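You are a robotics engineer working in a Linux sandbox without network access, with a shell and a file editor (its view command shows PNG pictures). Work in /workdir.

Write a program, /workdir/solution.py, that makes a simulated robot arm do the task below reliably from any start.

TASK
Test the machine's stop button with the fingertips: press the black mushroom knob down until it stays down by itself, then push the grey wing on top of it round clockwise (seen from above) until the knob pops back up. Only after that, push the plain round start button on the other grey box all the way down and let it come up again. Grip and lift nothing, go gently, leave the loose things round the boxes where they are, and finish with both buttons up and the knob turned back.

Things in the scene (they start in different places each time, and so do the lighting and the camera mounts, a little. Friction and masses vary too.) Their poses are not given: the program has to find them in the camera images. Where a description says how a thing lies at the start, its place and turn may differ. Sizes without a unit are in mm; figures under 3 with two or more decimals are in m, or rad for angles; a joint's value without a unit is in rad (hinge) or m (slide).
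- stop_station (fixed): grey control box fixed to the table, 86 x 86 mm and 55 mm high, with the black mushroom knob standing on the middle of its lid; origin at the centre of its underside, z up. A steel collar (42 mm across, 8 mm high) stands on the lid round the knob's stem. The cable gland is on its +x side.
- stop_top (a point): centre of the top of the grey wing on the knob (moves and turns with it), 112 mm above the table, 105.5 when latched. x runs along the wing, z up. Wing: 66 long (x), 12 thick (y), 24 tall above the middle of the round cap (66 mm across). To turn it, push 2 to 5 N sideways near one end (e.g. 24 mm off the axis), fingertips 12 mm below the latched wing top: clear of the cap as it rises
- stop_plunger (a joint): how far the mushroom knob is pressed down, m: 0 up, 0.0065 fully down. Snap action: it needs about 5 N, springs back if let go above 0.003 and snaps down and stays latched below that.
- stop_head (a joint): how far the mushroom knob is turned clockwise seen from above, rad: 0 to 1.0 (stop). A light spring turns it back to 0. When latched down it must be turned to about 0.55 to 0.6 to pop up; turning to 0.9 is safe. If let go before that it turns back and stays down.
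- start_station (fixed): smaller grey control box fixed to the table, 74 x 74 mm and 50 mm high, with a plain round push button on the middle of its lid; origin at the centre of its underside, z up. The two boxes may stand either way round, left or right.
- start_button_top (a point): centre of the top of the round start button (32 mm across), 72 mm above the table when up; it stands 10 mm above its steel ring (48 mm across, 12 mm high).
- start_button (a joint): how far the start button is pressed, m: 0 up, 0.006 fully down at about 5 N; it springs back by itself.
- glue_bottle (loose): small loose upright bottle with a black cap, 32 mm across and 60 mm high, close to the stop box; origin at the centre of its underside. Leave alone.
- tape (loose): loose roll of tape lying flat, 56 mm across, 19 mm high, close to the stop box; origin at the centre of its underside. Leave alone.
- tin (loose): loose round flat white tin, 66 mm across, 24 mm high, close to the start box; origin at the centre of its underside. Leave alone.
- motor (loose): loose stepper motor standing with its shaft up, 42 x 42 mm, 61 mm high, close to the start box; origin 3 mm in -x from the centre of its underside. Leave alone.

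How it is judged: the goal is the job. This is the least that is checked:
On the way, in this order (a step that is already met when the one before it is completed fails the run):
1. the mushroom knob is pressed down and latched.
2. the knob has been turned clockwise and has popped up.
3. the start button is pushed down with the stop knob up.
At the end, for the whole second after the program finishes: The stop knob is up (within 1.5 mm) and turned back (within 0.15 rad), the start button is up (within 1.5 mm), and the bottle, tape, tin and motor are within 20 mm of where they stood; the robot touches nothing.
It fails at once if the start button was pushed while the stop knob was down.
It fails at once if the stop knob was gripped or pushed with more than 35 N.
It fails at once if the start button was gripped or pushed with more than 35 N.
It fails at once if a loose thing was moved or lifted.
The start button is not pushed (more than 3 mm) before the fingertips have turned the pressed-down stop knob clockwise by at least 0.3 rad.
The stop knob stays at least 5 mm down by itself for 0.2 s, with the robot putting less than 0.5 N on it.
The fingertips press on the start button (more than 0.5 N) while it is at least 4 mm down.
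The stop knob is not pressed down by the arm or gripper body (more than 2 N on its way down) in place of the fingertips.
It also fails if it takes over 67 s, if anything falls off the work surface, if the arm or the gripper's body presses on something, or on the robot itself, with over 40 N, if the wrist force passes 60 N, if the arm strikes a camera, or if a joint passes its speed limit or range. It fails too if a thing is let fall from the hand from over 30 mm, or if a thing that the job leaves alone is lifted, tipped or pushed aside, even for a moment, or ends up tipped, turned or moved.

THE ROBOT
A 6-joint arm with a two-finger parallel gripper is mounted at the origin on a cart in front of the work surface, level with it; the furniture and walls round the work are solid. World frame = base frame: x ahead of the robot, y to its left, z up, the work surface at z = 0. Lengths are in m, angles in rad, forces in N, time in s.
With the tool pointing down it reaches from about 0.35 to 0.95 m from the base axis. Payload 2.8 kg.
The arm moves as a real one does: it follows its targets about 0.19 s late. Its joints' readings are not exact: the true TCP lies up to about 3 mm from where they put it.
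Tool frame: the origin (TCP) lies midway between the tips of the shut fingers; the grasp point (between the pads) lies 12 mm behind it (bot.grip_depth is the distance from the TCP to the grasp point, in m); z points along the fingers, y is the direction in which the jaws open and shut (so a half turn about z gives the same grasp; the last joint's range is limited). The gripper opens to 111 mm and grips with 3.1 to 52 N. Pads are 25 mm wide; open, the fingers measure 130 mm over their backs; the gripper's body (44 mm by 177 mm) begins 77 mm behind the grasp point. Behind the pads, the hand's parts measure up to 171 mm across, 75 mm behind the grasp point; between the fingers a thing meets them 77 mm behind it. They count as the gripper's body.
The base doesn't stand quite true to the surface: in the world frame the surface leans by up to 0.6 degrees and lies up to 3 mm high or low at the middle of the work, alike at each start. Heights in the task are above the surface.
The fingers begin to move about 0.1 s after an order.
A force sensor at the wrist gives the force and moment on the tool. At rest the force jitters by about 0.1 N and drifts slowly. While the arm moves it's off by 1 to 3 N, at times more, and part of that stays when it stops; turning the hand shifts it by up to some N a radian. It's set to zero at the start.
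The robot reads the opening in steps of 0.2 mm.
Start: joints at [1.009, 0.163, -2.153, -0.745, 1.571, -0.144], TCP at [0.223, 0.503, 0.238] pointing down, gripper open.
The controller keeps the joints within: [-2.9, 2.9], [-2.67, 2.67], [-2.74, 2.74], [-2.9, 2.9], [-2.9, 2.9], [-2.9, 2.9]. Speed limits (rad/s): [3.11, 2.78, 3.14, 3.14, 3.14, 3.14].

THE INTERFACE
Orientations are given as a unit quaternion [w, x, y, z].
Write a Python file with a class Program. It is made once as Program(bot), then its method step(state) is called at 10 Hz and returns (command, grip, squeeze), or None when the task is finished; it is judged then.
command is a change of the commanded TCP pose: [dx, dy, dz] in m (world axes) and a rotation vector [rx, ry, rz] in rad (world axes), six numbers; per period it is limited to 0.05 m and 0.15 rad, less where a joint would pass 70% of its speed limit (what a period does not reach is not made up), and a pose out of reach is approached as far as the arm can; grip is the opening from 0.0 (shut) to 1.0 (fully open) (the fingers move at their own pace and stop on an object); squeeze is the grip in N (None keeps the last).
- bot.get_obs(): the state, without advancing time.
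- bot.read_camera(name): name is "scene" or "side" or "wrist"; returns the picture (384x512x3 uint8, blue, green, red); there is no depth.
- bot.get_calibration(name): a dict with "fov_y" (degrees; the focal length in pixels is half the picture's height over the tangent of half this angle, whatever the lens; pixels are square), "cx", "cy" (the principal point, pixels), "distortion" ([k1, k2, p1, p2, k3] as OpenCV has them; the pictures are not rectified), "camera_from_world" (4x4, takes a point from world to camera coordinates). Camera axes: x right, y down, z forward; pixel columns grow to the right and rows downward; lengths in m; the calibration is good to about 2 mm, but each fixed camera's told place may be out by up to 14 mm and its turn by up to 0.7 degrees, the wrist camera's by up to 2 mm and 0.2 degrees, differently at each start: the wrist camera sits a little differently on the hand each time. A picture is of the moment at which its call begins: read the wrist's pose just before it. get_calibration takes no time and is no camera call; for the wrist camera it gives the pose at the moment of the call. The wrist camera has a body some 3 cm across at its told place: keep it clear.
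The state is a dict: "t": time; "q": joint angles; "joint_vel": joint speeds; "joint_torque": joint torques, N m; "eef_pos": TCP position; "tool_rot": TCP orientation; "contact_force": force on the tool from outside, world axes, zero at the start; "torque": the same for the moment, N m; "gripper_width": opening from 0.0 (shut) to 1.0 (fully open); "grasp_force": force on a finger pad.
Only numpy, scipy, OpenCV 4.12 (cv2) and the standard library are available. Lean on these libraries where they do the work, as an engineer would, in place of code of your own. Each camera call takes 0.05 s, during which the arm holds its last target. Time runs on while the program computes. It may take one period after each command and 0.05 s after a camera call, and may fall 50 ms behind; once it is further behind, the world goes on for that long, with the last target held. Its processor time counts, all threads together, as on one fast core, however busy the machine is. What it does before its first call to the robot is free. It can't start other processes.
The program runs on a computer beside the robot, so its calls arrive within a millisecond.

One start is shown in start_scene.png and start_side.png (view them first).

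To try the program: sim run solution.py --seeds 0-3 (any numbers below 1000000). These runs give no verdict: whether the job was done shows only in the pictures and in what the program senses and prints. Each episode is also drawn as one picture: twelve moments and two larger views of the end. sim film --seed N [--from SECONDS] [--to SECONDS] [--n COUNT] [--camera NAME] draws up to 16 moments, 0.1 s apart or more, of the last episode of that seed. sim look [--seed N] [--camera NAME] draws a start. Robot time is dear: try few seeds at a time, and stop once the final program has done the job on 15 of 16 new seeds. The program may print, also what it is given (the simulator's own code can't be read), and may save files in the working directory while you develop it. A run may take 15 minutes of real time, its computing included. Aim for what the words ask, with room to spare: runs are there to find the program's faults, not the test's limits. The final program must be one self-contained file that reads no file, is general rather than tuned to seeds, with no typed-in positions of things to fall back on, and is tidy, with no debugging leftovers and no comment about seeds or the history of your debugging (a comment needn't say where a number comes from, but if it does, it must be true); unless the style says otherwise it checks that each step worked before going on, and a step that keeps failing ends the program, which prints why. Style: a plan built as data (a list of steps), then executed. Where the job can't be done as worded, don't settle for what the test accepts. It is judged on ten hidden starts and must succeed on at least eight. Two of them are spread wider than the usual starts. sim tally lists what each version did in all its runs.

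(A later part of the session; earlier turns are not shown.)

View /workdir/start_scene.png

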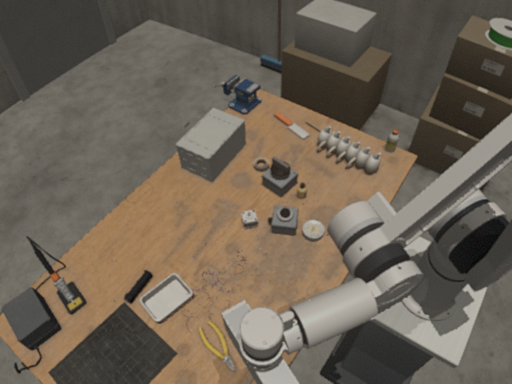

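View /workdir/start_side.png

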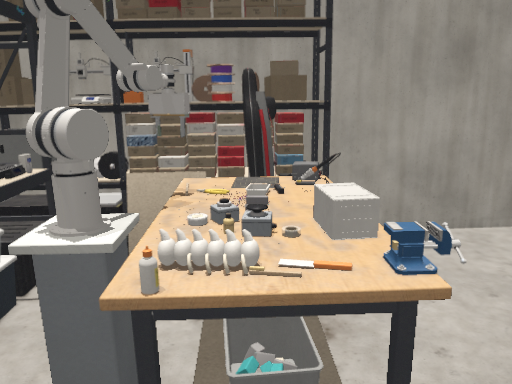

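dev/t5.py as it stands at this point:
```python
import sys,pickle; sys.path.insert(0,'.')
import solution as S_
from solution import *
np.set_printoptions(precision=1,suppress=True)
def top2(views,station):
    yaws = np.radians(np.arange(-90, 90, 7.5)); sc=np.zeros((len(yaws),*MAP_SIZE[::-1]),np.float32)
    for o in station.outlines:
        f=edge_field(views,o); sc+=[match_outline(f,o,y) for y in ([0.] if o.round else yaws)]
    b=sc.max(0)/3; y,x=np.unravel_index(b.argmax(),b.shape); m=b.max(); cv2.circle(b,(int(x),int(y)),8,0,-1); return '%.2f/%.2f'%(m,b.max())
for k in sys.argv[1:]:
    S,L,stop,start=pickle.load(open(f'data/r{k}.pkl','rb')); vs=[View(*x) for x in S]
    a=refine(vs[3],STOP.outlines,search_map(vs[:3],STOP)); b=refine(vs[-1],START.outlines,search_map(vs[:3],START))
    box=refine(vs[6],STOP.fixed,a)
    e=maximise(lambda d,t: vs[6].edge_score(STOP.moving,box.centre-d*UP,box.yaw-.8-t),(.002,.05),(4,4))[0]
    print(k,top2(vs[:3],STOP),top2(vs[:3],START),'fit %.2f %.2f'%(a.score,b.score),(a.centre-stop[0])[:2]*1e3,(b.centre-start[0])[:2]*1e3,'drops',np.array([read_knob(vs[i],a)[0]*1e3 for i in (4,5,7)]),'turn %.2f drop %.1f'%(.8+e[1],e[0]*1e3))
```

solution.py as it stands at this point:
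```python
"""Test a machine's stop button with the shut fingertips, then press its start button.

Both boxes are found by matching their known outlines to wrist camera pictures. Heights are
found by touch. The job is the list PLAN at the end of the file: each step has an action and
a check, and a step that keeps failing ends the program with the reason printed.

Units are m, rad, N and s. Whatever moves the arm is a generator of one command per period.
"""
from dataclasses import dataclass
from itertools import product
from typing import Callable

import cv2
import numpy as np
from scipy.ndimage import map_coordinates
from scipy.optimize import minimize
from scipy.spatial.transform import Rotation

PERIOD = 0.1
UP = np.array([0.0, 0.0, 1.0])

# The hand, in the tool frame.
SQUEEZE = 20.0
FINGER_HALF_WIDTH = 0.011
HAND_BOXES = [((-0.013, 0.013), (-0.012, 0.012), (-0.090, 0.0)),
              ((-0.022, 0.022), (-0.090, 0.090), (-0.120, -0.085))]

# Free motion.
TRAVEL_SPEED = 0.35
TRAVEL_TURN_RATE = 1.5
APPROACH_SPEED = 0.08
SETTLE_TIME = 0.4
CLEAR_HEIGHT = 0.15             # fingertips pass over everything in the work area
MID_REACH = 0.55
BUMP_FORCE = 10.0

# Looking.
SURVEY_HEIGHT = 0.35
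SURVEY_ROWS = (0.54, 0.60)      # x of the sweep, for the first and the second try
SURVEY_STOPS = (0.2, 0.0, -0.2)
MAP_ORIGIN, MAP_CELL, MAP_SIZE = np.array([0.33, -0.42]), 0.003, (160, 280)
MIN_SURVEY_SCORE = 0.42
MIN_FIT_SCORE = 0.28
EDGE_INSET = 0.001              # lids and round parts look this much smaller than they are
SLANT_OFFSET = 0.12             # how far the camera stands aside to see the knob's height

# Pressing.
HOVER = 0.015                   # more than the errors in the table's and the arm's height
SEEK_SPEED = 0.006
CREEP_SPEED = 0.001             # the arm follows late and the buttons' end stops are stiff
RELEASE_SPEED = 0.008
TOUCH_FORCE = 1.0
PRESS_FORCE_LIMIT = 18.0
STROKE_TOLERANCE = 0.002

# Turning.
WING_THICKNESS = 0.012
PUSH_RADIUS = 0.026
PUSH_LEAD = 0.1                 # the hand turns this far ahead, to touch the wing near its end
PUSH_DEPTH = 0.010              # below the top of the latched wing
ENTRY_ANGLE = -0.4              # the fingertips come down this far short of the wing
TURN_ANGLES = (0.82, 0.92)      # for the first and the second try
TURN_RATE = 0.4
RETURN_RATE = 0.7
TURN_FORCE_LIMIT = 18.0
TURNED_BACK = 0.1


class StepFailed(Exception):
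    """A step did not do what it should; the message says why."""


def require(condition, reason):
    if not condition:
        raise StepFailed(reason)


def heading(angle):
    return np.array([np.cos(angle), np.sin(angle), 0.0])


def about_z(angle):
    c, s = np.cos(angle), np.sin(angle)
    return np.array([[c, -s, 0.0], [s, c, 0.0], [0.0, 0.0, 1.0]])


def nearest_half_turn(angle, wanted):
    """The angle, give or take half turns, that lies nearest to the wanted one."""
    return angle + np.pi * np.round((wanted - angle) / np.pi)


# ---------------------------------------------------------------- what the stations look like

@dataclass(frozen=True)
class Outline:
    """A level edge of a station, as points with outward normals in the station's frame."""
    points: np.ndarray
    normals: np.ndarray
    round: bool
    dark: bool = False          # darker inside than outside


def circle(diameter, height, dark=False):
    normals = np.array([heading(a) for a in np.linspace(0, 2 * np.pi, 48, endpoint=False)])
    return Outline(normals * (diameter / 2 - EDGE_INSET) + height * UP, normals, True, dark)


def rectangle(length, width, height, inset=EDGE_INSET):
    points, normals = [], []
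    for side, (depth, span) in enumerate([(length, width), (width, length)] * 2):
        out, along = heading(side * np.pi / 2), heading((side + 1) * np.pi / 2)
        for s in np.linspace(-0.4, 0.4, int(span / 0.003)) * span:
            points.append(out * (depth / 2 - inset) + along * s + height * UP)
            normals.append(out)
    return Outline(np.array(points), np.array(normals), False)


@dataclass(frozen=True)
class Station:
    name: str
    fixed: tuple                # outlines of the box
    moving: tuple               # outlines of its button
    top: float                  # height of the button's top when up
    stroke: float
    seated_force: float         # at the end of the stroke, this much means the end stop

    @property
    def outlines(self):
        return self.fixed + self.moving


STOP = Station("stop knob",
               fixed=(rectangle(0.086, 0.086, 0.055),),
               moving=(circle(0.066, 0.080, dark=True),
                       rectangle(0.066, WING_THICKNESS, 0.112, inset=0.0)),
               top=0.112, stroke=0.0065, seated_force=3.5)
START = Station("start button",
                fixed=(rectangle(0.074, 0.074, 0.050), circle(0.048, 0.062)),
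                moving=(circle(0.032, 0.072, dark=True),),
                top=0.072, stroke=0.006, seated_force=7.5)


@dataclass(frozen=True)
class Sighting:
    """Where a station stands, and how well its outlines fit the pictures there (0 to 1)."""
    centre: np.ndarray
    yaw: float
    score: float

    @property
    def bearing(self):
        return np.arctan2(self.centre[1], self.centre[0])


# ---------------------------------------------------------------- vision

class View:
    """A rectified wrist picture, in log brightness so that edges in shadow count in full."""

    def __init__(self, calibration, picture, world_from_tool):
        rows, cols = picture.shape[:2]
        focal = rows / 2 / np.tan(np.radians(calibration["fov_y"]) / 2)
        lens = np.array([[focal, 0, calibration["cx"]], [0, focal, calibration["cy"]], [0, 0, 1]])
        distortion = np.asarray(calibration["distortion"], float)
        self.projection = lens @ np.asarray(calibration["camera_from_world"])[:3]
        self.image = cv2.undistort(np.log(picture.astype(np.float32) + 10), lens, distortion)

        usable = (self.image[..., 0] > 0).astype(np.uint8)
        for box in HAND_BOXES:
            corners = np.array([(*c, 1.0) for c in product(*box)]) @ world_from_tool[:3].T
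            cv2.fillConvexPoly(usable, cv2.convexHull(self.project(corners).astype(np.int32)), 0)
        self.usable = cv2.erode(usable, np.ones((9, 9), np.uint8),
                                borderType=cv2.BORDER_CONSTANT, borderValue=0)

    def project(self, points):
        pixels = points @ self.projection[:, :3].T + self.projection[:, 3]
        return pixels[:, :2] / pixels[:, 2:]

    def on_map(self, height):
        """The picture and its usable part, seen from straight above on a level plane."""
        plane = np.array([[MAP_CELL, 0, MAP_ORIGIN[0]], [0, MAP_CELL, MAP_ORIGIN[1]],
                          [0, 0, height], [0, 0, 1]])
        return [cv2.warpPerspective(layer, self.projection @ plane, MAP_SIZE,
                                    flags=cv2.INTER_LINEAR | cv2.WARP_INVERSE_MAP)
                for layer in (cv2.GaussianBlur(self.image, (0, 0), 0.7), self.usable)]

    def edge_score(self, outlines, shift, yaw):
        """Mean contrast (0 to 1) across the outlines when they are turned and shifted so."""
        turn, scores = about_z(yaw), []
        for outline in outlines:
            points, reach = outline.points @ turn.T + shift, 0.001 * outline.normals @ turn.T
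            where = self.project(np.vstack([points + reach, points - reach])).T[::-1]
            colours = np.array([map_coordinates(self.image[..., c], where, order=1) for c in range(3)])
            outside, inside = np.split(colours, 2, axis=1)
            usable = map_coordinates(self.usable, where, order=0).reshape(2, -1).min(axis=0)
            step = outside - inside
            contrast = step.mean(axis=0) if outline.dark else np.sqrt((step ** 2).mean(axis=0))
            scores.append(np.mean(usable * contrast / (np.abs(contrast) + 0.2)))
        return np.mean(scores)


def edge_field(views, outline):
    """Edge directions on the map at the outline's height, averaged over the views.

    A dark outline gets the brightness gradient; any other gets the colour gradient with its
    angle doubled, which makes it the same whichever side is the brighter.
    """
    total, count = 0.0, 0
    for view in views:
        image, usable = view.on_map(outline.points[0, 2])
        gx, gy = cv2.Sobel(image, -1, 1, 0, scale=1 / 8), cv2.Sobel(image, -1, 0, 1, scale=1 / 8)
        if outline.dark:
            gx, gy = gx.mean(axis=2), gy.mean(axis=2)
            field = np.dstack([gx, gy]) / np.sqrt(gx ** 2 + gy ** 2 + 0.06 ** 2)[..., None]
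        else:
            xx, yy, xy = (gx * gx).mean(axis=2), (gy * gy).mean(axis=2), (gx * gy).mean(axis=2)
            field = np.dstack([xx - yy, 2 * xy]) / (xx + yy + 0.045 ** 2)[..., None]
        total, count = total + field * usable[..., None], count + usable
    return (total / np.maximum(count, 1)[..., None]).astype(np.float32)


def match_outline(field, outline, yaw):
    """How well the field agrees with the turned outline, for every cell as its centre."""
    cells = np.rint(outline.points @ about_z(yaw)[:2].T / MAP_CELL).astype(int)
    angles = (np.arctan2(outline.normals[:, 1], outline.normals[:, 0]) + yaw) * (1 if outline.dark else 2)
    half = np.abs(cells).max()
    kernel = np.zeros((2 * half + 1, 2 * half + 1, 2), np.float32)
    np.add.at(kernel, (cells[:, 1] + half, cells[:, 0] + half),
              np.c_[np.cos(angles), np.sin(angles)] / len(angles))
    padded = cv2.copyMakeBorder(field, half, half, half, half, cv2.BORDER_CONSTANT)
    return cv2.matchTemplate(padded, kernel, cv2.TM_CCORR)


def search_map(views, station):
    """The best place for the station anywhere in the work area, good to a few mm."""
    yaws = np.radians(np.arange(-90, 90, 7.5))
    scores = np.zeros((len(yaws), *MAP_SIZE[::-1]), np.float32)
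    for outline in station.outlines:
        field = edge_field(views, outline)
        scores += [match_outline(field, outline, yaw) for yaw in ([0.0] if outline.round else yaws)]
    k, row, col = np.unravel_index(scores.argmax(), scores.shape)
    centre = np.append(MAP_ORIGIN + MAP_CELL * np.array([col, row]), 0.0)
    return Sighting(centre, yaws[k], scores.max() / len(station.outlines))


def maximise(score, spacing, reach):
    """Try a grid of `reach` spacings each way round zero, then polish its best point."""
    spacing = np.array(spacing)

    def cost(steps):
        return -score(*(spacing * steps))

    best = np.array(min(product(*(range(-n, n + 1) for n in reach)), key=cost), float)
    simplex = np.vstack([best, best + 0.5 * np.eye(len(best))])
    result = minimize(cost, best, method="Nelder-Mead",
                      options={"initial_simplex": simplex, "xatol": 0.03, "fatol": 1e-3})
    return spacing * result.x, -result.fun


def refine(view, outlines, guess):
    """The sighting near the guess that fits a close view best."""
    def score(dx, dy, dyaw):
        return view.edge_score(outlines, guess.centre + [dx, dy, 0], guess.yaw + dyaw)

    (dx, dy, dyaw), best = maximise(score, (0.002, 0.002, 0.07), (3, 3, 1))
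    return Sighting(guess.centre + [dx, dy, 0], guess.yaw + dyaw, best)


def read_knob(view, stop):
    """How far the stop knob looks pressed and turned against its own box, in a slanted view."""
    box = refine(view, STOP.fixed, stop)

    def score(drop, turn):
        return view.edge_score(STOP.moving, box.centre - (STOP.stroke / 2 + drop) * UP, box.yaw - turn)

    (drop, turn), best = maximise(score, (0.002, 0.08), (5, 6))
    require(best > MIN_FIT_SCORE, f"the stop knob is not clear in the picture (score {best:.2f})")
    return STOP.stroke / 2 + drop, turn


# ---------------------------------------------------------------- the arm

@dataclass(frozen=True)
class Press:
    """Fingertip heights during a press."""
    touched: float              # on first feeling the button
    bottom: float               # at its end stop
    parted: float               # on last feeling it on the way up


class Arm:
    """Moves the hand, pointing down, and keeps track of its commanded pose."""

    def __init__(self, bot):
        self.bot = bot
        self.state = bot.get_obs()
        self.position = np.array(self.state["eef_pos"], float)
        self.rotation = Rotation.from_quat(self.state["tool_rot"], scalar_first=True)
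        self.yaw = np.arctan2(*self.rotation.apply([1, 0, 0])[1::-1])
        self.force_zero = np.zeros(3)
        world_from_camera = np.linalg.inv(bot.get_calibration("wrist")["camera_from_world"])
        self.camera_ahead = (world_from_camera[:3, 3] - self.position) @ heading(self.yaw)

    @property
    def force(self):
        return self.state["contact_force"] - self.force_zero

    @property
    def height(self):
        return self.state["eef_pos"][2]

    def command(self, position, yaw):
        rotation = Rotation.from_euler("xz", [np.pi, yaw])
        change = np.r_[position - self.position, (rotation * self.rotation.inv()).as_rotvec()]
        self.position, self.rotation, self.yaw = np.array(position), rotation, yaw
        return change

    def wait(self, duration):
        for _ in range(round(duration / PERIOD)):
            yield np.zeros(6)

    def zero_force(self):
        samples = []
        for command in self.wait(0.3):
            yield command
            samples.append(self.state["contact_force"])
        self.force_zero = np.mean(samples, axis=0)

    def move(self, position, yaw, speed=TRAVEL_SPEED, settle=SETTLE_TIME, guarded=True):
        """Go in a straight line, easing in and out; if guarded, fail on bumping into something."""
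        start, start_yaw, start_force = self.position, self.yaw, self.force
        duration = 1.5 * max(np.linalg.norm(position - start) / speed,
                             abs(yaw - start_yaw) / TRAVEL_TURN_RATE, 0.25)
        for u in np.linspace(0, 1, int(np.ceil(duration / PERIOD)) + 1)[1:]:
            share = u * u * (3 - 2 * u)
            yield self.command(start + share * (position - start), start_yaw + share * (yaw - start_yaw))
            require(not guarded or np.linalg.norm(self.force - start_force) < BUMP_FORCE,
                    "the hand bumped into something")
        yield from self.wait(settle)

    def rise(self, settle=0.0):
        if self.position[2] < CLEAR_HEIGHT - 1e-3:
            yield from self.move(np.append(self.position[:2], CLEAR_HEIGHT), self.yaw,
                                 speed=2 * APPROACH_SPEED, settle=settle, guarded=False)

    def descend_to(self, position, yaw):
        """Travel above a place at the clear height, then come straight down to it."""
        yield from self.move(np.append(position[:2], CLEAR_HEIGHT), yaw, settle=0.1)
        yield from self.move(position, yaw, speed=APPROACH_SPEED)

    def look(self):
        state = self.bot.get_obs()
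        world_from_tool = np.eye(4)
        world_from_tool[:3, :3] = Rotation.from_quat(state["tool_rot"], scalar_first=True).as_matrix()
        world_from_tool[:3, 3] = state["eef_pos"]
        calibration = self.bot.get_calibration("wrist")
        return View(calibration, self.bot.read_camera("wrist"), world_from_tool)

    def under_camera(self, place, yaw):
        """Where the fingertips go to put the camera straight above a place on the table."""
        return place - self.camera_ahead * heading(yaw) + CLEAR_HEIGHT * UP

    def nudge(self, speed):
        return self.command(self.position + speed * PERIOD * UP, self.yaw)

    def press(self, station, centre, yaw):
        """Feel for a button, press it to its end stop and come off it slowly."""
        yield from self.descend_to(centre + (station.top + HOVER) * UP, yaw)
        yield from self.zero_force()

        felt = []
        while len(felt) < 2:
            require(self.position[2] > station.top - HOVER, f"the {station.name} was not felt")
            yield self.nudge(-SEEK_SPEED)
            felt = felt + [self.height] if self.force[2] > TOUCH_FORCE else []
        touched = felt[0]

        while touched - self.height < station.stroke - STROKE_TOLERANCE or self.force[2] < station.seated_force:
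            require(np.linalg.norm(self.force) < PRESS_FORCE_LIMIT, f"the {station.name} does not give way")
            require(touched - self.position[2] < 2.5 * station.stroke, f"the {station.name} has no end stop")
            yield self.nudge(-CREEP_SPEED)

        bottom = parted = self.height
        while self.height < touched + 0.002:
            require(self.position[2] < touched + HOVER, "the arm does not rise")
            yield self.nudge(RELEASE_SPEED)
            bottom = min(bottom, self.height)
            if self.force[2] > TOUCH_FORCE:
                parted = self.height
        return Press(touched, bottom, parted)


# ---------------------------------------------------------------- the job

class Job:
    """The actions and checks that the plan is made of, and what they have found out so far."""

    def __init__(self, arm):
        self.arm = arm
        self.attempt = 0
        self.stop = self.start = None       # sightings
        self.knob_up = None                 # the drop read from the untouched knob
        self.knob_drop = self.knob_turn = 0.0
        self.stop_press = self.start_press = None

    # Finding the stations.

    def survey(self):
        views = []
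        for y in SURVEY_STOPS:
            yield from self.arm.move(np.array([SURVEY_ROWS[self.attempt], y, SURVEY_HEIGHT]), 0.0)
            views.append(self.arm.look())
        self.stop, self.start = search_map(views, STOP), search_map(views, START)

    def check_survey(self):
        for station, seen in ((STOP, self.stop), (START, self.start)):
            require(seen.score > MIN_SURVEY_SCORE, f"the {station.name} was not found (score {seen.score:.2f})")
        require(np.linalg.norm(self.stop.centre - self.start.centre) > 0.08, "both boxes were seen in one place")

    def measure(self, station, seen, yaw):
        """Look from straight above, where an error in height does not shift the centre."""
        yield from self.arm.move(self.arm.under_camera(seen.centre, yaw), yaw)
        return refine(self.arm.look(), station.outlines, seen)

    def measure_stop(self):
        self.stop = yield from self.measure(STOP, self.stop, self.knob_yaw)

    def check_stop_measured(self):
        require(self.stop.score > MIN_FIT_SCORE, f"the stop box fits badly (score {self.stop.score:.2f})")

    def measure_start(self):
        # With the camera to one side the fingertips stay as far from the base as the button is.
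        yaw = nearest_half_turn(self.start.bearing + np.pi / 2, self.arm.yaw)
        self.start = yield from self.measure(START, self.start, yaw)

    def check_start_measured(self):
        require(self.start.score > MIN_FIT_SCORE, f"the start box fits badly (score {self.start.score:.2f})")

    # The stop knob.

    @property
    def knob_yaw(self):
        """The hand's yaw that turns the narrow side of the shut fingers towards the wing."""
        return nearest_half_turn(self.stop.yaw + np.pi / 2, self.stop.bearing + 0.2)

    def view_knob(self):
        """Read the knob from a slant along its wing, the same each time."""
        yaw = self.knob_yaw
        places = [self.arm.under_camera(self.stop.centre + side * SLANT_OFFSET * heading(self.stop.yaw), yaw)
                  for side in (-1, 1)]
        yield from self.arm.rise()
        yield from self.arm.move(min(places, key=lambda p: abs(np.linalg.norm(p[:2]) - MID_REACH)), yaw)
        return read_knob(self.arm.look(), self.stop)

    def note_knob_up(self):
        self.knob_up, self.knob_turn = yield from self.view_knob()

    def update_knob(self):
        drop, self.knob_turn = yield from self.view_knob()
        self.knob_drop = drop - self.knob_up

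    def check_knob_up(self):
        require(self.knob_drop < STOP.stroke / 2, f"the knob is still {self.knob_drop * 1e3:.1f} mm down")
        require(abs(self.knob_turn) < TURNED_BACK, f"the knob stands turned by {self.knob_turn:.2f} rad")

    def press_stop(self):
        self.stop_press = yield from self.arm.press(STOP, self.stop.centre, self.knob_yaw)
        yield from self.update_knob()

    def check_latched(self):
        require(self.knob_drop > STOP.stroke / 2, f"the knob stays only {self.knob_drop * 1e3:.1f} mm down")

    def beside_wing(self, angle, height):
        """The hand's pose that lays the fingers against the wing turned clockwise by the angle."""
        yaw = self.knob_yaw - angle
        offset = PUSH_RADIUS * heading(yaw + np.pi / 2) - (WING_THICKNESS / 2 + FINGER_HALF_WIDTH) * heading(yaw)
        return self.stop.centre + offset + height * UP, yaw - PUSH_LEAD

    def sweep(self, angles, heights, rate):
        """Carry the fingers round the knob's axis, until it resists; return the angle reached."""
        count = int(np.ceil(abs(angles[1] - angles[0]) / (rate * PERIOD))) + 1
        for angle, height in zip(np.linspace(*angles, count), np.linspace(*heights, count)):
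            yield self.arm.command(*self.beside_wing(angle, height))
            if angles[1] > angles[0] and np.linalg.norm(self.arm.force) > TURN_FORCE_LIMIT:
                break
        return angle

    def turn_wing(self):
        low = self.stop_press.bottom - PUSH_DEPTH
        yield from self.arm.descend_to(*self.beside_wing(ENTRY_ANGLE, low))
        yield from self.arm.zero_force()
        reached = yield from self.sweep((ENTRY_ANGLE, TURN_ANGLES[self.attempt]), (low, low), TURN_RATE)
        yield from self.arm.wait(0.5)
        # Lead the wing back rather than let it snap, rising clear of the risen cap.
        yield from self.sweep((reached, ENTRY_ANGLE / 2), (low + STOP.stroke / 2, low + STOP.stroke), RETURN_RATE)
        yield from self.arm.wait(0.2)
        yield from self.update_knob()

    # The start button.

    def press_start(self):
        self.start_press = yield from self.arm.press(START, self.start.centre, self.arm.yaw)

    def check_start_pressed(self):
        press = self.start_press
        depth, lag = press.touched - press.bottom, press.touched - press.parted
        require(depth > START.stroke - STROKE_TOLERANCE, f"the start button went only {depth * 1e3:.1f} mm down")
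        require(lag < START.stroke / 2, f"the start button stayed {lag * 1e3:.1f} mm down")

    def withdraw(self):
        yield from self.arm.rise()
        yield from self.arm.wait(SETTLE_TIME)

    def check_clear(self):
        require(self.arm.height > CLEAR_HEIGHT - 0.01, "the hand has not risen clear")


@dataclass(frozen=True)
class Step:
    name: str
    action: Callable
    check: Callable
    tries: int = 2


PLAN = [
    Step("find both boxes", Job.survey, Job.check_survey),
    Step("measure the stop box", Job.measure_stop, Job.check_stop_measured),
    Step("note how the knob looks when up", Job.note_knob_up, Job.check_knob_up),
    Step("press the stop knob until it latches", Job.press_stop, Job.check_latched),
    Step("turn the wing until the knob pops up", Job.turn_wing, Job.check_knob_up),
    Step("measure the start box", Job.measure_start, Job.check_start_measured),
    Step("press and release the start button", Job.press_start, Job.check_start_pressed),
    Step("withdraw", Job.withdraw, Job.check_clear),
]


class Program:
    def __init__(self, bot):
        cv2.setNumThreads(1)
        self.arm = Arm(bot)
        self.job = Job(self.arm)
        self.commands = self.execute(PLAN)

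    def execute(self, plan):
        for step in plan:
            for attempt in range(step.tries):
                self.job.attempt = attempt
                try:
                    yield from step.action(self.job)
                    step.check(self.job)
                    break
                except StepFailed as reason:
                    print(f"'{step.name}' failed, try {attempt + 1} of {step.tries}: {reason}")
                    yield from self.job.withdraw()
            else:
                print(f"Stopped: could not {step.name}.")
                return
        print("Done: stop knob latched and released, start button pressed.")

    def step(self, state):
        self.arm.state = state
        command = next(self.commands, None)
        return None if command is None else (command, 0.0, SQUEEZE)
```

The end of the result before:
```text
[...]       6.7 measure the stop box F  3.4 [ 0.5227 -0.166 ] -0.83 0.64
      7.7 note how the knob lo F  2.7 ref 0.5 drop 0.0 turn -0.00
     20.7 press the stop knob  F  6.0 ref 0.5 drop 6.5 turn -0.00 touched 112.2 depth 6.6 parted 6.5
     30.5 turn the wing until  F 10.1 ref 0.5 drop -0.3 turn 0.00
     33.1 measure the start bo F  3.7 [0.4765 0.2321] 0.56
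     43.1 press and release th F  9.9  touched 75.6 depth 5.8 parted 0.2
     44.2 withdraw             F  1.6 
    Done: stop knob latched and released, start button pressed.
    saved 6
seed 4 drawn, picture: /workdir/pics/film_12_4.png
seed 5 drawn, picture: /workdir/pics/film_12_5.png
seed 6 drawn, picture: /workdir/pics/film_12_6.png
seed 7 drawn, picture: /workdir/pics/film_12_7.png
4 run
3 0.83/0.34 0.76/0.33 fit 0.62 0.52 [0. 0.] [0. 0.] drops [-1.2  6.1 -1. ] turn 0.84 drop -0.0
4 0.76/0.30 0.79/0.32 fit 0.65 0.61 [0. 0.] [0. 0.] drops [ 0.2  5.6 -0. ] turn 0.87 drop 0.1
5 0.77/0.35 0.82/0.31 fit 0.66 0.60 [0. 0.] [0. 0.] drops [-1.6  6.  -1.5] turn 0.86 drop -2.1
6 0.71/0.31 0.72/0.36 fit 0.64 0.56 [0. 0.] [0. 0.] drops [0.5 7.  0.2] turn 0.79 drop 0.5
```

```bash
cd /workdir; python3 - <<'E'
import pickle,numpy as np
np.set_printoptions(precision=1,suppress=True,linewidth=200)
for k,a,b in [(5,35.5,43.5),(6,24.2,27.4)]:
  S,L,_,_=pickle.load(open(f'/workdir/data/r{k}.pkl','rb'))
  for l in L:
    if a<l['t']<b: print('%.1f'%l['t'],'yaw %.2f z %.2f'%(l['yaw'],l['eef_pos'][2]*1e3),(l['eef_pos']-l['cmd'])*1e3,l['contact_force'],'%.1f'%l['grasp_force'])
  print()
E
```

```text
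35.6 yaw 1.25 z 81.86 [0.1 0.6 1.5] [ 0.   0.3 -0.3] 0.0
35.7 yaw 1.25 z 81.32 [0.1 0.6 1.5] [-0.5  0.2 -0.1] 0.0
35.8 yaw 1.25 z 80.74 [0.1 0.4 1.5] [-0.1  0.1 -0. ] 0.0
35.9 yaw 1.25 z 80.14 [0.1 0.4 1.5] [-0.2  0.1  0.1] 0.0
36.0 yaw 1.25 z 79.58 [0.1 0.4 1.6] [-0.1  0.5 -0. ] 0.0
36.1 yaw 1.25 z 79.01 [0.1 0.4 1.6] [-0.7  0.5  0.2] 0.0
36.2 yaw 1.25 z 78.43 [0.2 0.4 1.6] [-0.2  0.1  0.1] 0.0
36.3 yaw 1.25 z 77.83 [0.2 0.3 1.6] [-0.4  0.   0.1] 0.0
36.4 yaw 1.25 z 77.23 [0.2 0.3 1.6] [-0.2  0.3 -0.1] 0.0
36.5 yaw 1.25 z 76.70 [0.3 0.3 1.7] [-0.1  0.1 -0. ] 0.0
36.6 yaw 1.25 z 76.10 [0.3 0.3 1.7] [-0.4 -0.  -0.1] 0.0
36.7 yaw 1.25 z 75.55 [0.3 0.3 1.7] [-0.  -0.1  0. ] 0.0
36.8 yaw 1.25 z 74.93 [0.3 0.3 1.7] [-0.2  0.   0.1] 0.0
36.9 yaw 1.25 z 74.37 [0.3 0.3 1.8] [ 0.  -0.  -0.1] 0.0
37.0 yaw 1.25 z 73.73 [0.3 0.3 1.7] [-0.2  0.3 -0. ] 0.0
37.1 yaw 1.25 z 73.19 [0.4 0.3 1.8] [-0.4  0.   0.2] 0.0
37.2 yaw 1.25 z 72.62 [0.4 0.2 1.8] [-0.3 -0.2  0.3] 0.0
37.3 yaw 1.25 z 72.01 [0.4 0.3 1.8] [-0.2 -0.2 -0.1] 0.0
37.4 yaw 1.25 z 71.46 [0.4 0.2 1.9] [ 0.1 -0.1 -0. ] 0.0
37.5 yaw 1.25 z 70.83 [0.4 0.2 1.8] [-1.1 -0.   1.2] 0.7
37.6 yaw 1.25 z 70.34 [0.4 0.2 1.9] [-1.9  0.6  1.8] 0.8
37.7 yaw 1.25 z 69.74 [0.4 0.3 1.9] [ 0.8 -0.3  2.2] 1.0
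37.8 yaw 1.25 z 69.17 [0.4 0.3 1.5] [ 1.6 -0.4  2.3] 1.2
37.9 yaw 1.25 z 68.73 [0.4 0.3 1.1] [ 2.2 -0.8  2.7] 1.3
38.0 yaw 1.25 z 68.50 [0.3 0.3 1. ] [ 1.9 -0.5  2.8] 1.3
38.1 yaw 1.25 z 68.40 [0.3 0.3 1. ] [ 2.3 -0.9  2.8] 1.4
38.2 yaw 1.25 z 68.23 [0.2 0.3 0.9] [ 2.2 -0.7  3. ] 1.4
38.3 yaw 1.25 z 68.11 [0.2 0.3 0.9] [ 2.4 -1.   2.8] 1.5
38.4 yaw 1.25 z 67.89 [0.2 0.4 0.8] [ 2.2 -1.3  2.8] 1.5
38.5 yaw 1.25 z 67.76 [0.1 0.4 0.8] [ 2.4 -1.3  3.2] 1.6
38.6 yaw 1.25 z 67.64 [0.1 0.4 0.7] [ 2.2 -1.   2.9] 1.6
38.7 yaw 1.25 z 67.55 [0.1 0.4 0.7] [-0.6  0.1  3.4] 1.6
38.8 yaw 1.25 z 67.34 [0.1 0.4 0.6] [ 0.8 -0.6  3.7] 1.7
38.9 yaw 1.25 z 67.28 [0.1 0.4 0.7] [ 1.9 -1.   3.6] 1.7
39.0 yaw 1.25 z 67.18 [0.1 0.4 0.7] [-0.9  0.3  3.6] 1.7
39.1 yaw 1.25 z 67.08 [0.1 0.4 0.7] [ 0.3 -0.   3.7] 1.8
39.2 yaw 1.25 z 66.98 [0.1 0.4 0.7] [-1.   0.6  4.2] 1.8
39.3 yaw 1.25 z 66.89 [0.1 0.4 0.7] [-1.3  0.5  4. ] 1.8
39.4 yaw 1.25 z 66.76 [0.1 0.4 0.7] [-0.  -0.2  3.7] 1.8
39.5 yaw 1.25 z 66.74 [0.2 0.4 0.7] [-2.7  1.3  4.2] 1.9
39.6 yaw 1.25 z 66.63 [0.2 0.4 0.7] [-1.7  0.6  3.9] 1.9
39.7 yaw 1.25 z 66.53 [0.1 0.3 0.7] [-0.5  0.1  4.1] 1.9
39.8 yaw 1.25 z 66.51 [0.2 0.3 0.8] [-3.4  1.2  4.1] 1.9
39.9 yaw 1.25 z 66.29 [0.1 0.4 0.7] [-2.1  0.6  4.2] 2.0
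40.0 yaw 1.25 z 66.22 [0.1 0.4 0.7] [-0.7  0.1  4.3] 2.0
40.1 yaw 1.25 z 66.13 [0.1 0.4 0.7] [-3.3  1.   4.2] 2.0
40.2 yaw 1.25 z 66.00 [0.1 0.4 0.7] [-1.7  0.6  4.7] 2.1
40.3 yaw 1.25 z 65.95 [0.1 0.4 0.7] [-0.8  0.3  4.6] 2.1
40.4 yaw 1.25 z 65.89 [0.2 0.4 0.8] [-3.4  1.5  4.5] 2.1
40.5 yaw 1.25 z 65.73 [0.1 0.4 0.7] [-2.3  1.   4.4] 2.2
40.6 yaw 1.25 z 65.62 [0.1 0.4 0.7] [-1.3  0.6  4.5] 2.2
40.7 yaw 1.25 z 65.57 [0.2 0.4 0.8] [-3.4  1.7  4.7] 2.2
40.8 yaw 1.25 z 65.43 [0.2 0.4 0.7] [-2.   1.   4.5] 2.2
40.9 yaw 1.25 z 65.37 [0.1 0.4 0.8] [-1.1  0.7  4.6] 2.3
41.0 yaw 1.25 z 65.32 [0.2 0.4 0.8] [-3.3  1.7  4.8] 2.3
41.1 yaw 1.25 z 65.12 [0.2 0.4 0.7] [-2.1  0.9  4.6] 2.3
41.2 yaw 1.25 z 65.06 [0.2 0.4 0.8] [-1.3  0.4  4.8] 2.4
41.3 yaw 1.25 z 64.97 [0.2 0.3 0.8] [-3.6  1.6  4.8] 2.4
41.4 yaw 1.25 z 64.86 [0.2 0.4 0.8] [-3.3  1.7  6.9] 3.4
41.5 yaw 1.25 z 64.89 [0.2 0.4 0.9] [-3.4  1.6  7.2] 3.5
41.6 yaw 1.25 z 64.88 [0.2 0.4 1. ] [-3.5  1.7  7.2] 3.5
41.7 yaw 1.25 z 64.94 [0.3 0.3 1.1] [-4.1  1.5  4.7] 2.4
41.8 yaw 1.25 z 64.96 [0.3 0.3 1.3] [-3.6  1.7  5.5] 2.4
41.9 yaw 1.25 z 64.71 [0.3 0.3 1.1] [-10.    4.6  14.5] 7.1
42.0 yaw 1.25 z 64.68 [0.4 0.3 0.3] [-11.    4.9  15.1] 7.4
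42.1 yaw 1.25 z 64.74 [ 0.4  0.2 -0.5] [-10.8   4.9  14.9] 7.4
42.2 yaw 1.25 z 64.72 [ 0.4  0.3 -1.3] [-10.9   5.   15. ] 7.4
42.3 yaw 1.25 z 64.70 [ 0.4  0.3 -2.1] [-11.    5.   14.9] 7.4
42.4 yaw 1.25 z 64.72 [ 0.4  0.3 -2.9] [-11.1   4.8  15. ] 7.4
42.5 yaw 1.25 z 64.70 [ 0.4  0.3 -3.7] [-11.    4.6  14.9] 7.4
42.6 yaw 1.25 z 64.74 [ 0.4  0.3 -4.5] [-11.    4.8  15. ] 7.4
42.7 yaw 1.25 z 64.78 [ 0.4  0.3 -5.2] [-9.5  4.4 10.5] 5.3
42.8 yaw 1.25 z 65.30 [ 0.4  0.3 -5.5] [-0.5  0.8  4.7] 2.3
42.9 yaw 1.25 z 66.28 [ 0.3  0.3 -5.3] [ 3.3 -1.1  3.5] 2.0
43.0 yaw 1.25 z 68.40 [ 0.1  0.4 -4. ] [ 1.9 -1.   2.8] 1.3
43.1 yaw 1.25 z 70.81 [ 0.1  0.4 -2.4] [ 0.6 -0.6  1.5] 0.7
43.2 yaw 1.25 z 72.21 [-0.   0.4 -1.8] [0.  0.1 0.1] 0.0
43.3 yaw 1.25 z 73.25 [-0.   0.4 -1.5] [-0.1  0.3 -0.1] 0.0
43.4 yaw 1.25 z 74.26 [-0.1  0.5 -3.8] [ 0.5  0.  -0.4] 0.0
43.5 yaw 1.25 z 75.90 [ -0.4   0.6 -10.7] [ 0.1 -0.1 -0.6] 0.0

24.3 yaw 0.73 z 94.75 [-0.5 -1.3 -0.9] [0.6 0.4 0.8] 0.0
24.4 yaw 0.69 z 94.62 [-0.7 -1.3 -1. ] [-0.  -0.5  0.8] 0.0
24.5 yaw 0.65 z 94.53 [-0.8 -1.2 -1.1] [-0.6 -1.6  0.7] 0.2
24.6 yaw 0.61 z 94.49 [-0.9 -1.3 -1.1] [-0.8 -0.7  0.4] 0.2
24.7 yaw 0.57 z 94.49 [-0.9 -1.3 -1.1] [-0.9 -1.3  0.6] 0.2
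24.8 yaw 0.53 z 94.50 [-1.  -1.3 -1.1] [-0.6 -0.7  0.5] 0.2
24.9 yaw 0.49 z 94.43 [-1.2 -1.2 -1.2] [-1.2 -0.8  0.5] 0.6
25.0 yaw 0.45 z 94.43 [-1.4 -1.2 -1.2] [-2.  -0.8  0.3] 1.1
25.1 yaw 0.41 z 94.42 [-1.6 -1.1 -1.2] [-3.4 -2.4  0.8] 1.4
25.2 yaw 0.37 z 94.46 [-1.7 -1.  -1.2] [-3.6 -1.4  2.2] 1.5
25.3 yaw 0.33 z 94.45 [-2.  -1.  -1.2] [-3.1 -2.3  3. ] 1.5
25.4 yaw 0.29 z 94.47 [-2.3 -0.8 -1.1] [-1.3 -2.5  2.6] 1.2
25.5 yaw 0.25 z 94.46 [-2.7 -0.7 -1.1] [-0.8 -3.2  1.6] 1.0
25.6 yaw 0.22 z 94.48 [-3.1 -0.4 -1.1] [-1.3 -2.7  1.5] 0.9
25.7 yaw 0.18 z 94.46 [-3.5 -0.2 -1.2] [-1.4 -2.5  1.8] 0.8
25.8 yaw 0.14 z 94.46 [-4.   0.1 -1.1] [-2.  -1.   1.1] 0.7
25.9 yaw 0.10 z 94.41 [-4.5  0.5 -1.2] [-1.7 -0.9  0. ] 0.7
26.0 yaw 0.06 z 94.43 [-5.1  0.8 -1.2] [-1.9 -1.3 -0. ] 0.6
26.1 yaw 0.02 z 94.85 [-5.   0.8 -0.8] [-2.3  0.2 -0.3] 1.0
26.2 yaw -0.02 z 95.05 [-4.8  0.9 -0.6] [-3.4  0.8  1.9] 1.7
26.3 yaw -0.06 z 95.10 [-4.6  1.1 -0.5] [-5.3  3.2  4.2] 2.7
26.4 yaw -0.10 z 95.39 [-4.4  1.2 -0.2] [-5.3  5.5  6.7] 3.3
26.5 yaw -0.14 z 95.41 [-4.5  1.3 -0.2] [-3.7  3.5  3.8] 2.4
26.6 yaw -0.18 z 95.46 [-4.4  1.3 -0.2] [-2.9  3.6  3. ] 2.3
26.7 yaw -0.18 z 95.44 [-3.4  1.9 -0.2] [-2.4  1.9  4.7] 2.0
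26.8 yaw -0.18 z 95.37 [-2.5  2.1 -0.2] [-3.3  3.8  3.2] 2.2
26.9 yaw -0.18 z 95.69 [-1.2  1.5  0.1] [-1.3  1.3  0.1] 0.9
27.0 yaw -0.18 z 95.77 [-0.6  1.3  0.2] [-1.8  1.5 -0.6] 1.0
27.1 yaw -0.18 z 95.86 [-0.3  1.1  0.3] [-1.5  1.2 -0.8] 0.9
27.2 yaw -0.18 z 95.94 [-0.   1.  -2.9] [-1.3  1.3 -0.3] 0.9
27.3 yaw -0.11 z 95.28 [ 1.2  1.9 -3.8] [-0.9 -0.5  0.9] 0.6
```

```bash
cd /workdir; python3 - <<'E'
s=open('solution.py').read()
def rep(a,b):
    global s
    assert s.count(a)==1,a
    s=s.replace(a,b)
rep("    seated_force: float         # at the end of the stroke, this much means the end stop\n","")
rep(", seated_force=3.5","");rep(", seated_force=7.5","")
rep("TOUCH_FORCE = 1.0\n","TOUCH_FORCE = 1.0\nEND_STOP_JUMP = 1.5             # near the end of the stroke, a sudden rise marks the end stop,\nEND_STOP_FORCE = 8.0            # and so does a force well above the spring's\n")
rep("STROKE_TOLERANCE = 0.002","STROKE_TOLERANCE = 0.002")
a=s.index("        felt = []\n"); b=s.index("        bottom = parted = self.height")
s=s[:a]+'''        felt = []
        while len(felt) < 2:
            require(self.position[2] > station.top - HOVER, f"the {station.name} was not felt")
            yield self.nudge(-SEEK_SPEED)
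            felt = felt + [self.height] if self.force[2] > TOUCH_FORCE else []
        touched = felt[0]

        forces = [self.force[2]]
        while (touched - self.height < station.stroke - STROKE_TOLERANCE
               or forces[-1] < min(np.median(forces[-10:]) + END_STOP_JUMP, END_STOP_FORCE)):
            require(np.linalg.norm(self.force) < PRESS_FORCE_LIMIT, f"the {station.name} does not give way")
            require(touched - self.position[2] < 2.5 * station.stroke, f"the {station.name} has no end stop")
            yield self.nudge(-CREEP_SPEED)
            forces.append(self.force[2])

'''+s[b:]
rep("PUSH_DEPTH = 0.010              # below the top of the latched wing\n","PUSH_DEPTHS = (0.014, 0.006)    # below the latched wing's top, as the turn begins and ends\n")
a=s.index("    def turn_wing(self):"); b=s.index("    # The start button.")
s=s[:a]+'''    def turn_wing(self):
        # The knob rises as it turns: the fingertips rise too, or their friction would hold it down.
        low, high = self.stop_press.bottom - np.array(PUSH_DEPTHS)
        yield from self.arm.descend_to(*self.beside_wing(ENTRY_ANGLE, low))
        yield from self.arm.zero_force()
        reached = yield from self.sweep((ENTRY_ANGLE, TURN_ANGLES[self.attempt]), (low, high), TURN_RATE)
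        yield from self.arm.wait(0.5)
        # Lead the wing back rather than let it snap.
        yield from self.sweep((reached, ENTRY_ANGLE / 2), (high, high), RETURN_RATE)
        yield from self.arm.wait(0.2)
        yield from self.update_knob()

'''+s[b:]
open('solution.py','w').write(s)
E
cat solution.py dev/tail.py > dev/logged.py; sim run dev/logged.py --seeds 6-9; python3 dev/t5.py 7 8 9 10
```

```text
seed 6: ran (44.47 s, 0.12 s of it while the program computed)
  peaks (forces smoothed over 0.04 s; joint_speed as a share of its limit): {'wrist_N': 7.88, 'joint_speed': 0.31}
  printed:
      5.1 find both boxes      F  3.6 [0.567 0.09 ] -0.26 0.77 | [ 0.675 -0.225] 0.82
      7.1 measure the stop box F  3.7 [0.5636 0.0917] -0.30 0.66
      8.0 note how the knob lo F  2.7 ref -1.8 drop 0.0 turn -0.01
     20.3 press the stop knob  F  5.9 ref -1.8 drop 7.6 turn -0.02 touched 114.0 depth 6.4 parted 6.4
     30.1 turn the wing until  F  4.5 ref -1.8 drop 0.4 turn 0.00
     31.8 measure the start bo F  3.7 [ 0.6727 -0.2255] 0.60
     42.0 press and release th F  8.3  touched 69.8 depth 4.9 parted -0.3
     43.2 withdraw             F  2.3 
    Done: stop knob latched and released, start button pressed.
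    saved 8
seed 7: ran (45.22 s, 0.17 s of it while the program computed)
  peaks (forces smoothed over 0.04 s; joint_speed as a share of its limit): {'wrist_N': 10.49, 'joint_speed': 0.4}
  printed:
      5.1 find both boxes      F  4.2 [ 0.525 -0.165] -0.79 0.71 | [0.48  0.234] 0.72
      6.7 measure the stop box F  3.4 [ 0.5227 -0.166 ] -0.83 0.64
      7.7 note how the knob lo F  2.7 ref 0.5 drop 0.0 turn -0.00
     20.5 press the stop knob  F  5.6 ref 0.5 drop 6.5 turn 0.00 touched 112.2 depth 6.6 parted 6.6
     30.3 turn the wing until  F  7.2 ref 0.5 drop -0.0 turn 0.00
     32.9 measure the start bo F  3.9 [0.4766 0.2321] 0.56
     42.8 press and release th F 10.8  touched 75.7 depth 5.8 parted -0.2
     43.9 withdraw             F  1.6 
    Done: stop knob latched and released, start button pressed.
    saved 7
seed 8: ran (47.38 s, 0.13 s of it while the program computed)
  peaks (forces smoothed over 0.04 s; joint_speed as a share of its limit): {'wrist_N': 9.48, 'joint_speed': 0.31}
  printed:
      5.1 find both boxes      F  4.3 [0.501 0.222] 0.39 0.73 | [ 0.597 -0.231] 0.85
      7.7 measure the stop box F  3.6 [0.4961 0.2225] 0.36 0.64
      8.6 note how the knob lo F  2.7 ref -2.1 drop 0.0 turn -0.02
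     21.3 press the stop knob  F  5.0 ref -2.1 drop 7.9 turn -0.01 touched 115.6 depth 6.6 parted 6.5
     31.1 turn the wing until  F  3.5 ref -2.1 drop 0.2 turn -0.02
     33.7 measure the start bo F  3.4 [ 0.5951 -0.2306] 0.60
     44.9 press and release th F  9.7  touched 71.2 depth 6.0 parted 1.2
     46.1 withdraw             F  2.2 
    Done: stop knob latched and released, start button pressed.
    saved 10
seed 9: ran (44.53 s, 0.18 s of it while the program computed)
  peaks (forces smoothed over 0.04 s; joint_speed as a share of its limit): {'wrist_N': 10.09, 'joint_speed': 0.57}
  printed:
      5.1 find both boxes      F  3.3 [ 0.531 -0.087] 0.39 0.75 | [0.594 0.225] 0.82
      6.9 measure the stop box F  4.2 [ 0.5312 -0.0871] 0.35 0.61
      8.0 note how the knob lo F  2.5 ref -0.6 drop 0.0 turn -0.00
     20.5 press the stop knob  F  5.5 ref -0.6 drop 6.9 turn -0.00 touched 112.8 depth 6.5 parted 6.5
     30.0 turn the wing until  F  4.5 ref -0.6 drop 0.2 turn -0.00
     31.7 measure the start bo F  3.0 [0.5919 0.2253] 0.56
     42.1 press and release th F 10.3  touched 75.0 depth 5.9 parted 1.4
     43.2 withdraw             F  2.2 
    Done: stop knob latched and released, start button pressed.
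    saved 9
seed 6 drawn, picture: /workdir/pics/film_16_6.png
seed 7 drawn, picture: /workdir/pics/film_16_7.png
seed 8 drawn, picture: /workdir/pics/film_16_8.png
seed 9 drawn, picture: /workdir/pics/film_16_9.png
4 run
7 0.71/0.31 0.72/0.36 fit 0.64 0.56 [0. 0.] [0. 0.] drops [0.5 7.  0.4] turn 0.64 drop 2.8
8 0.77/0.35 0.82/0.31 fit 0.66 0.60 [0. 0.] [0. 0.] drops [-1.8  5.8 -1.3] turn 0.86 drop -2.4
9 0.75/0.30 0.82/0.31 fit 0.61 0.56 [0. 0.] [0. 0.] drops [-0.6  6.3 -0.4] turn 0.89 drop -0.7
10 0.73/0.33 0.85/0.37 fit 0.64 0.60 [0. 0.] [0. 0.] drops [-2.1  5.7 -2. ] turn 0.81 drop -3.6
```

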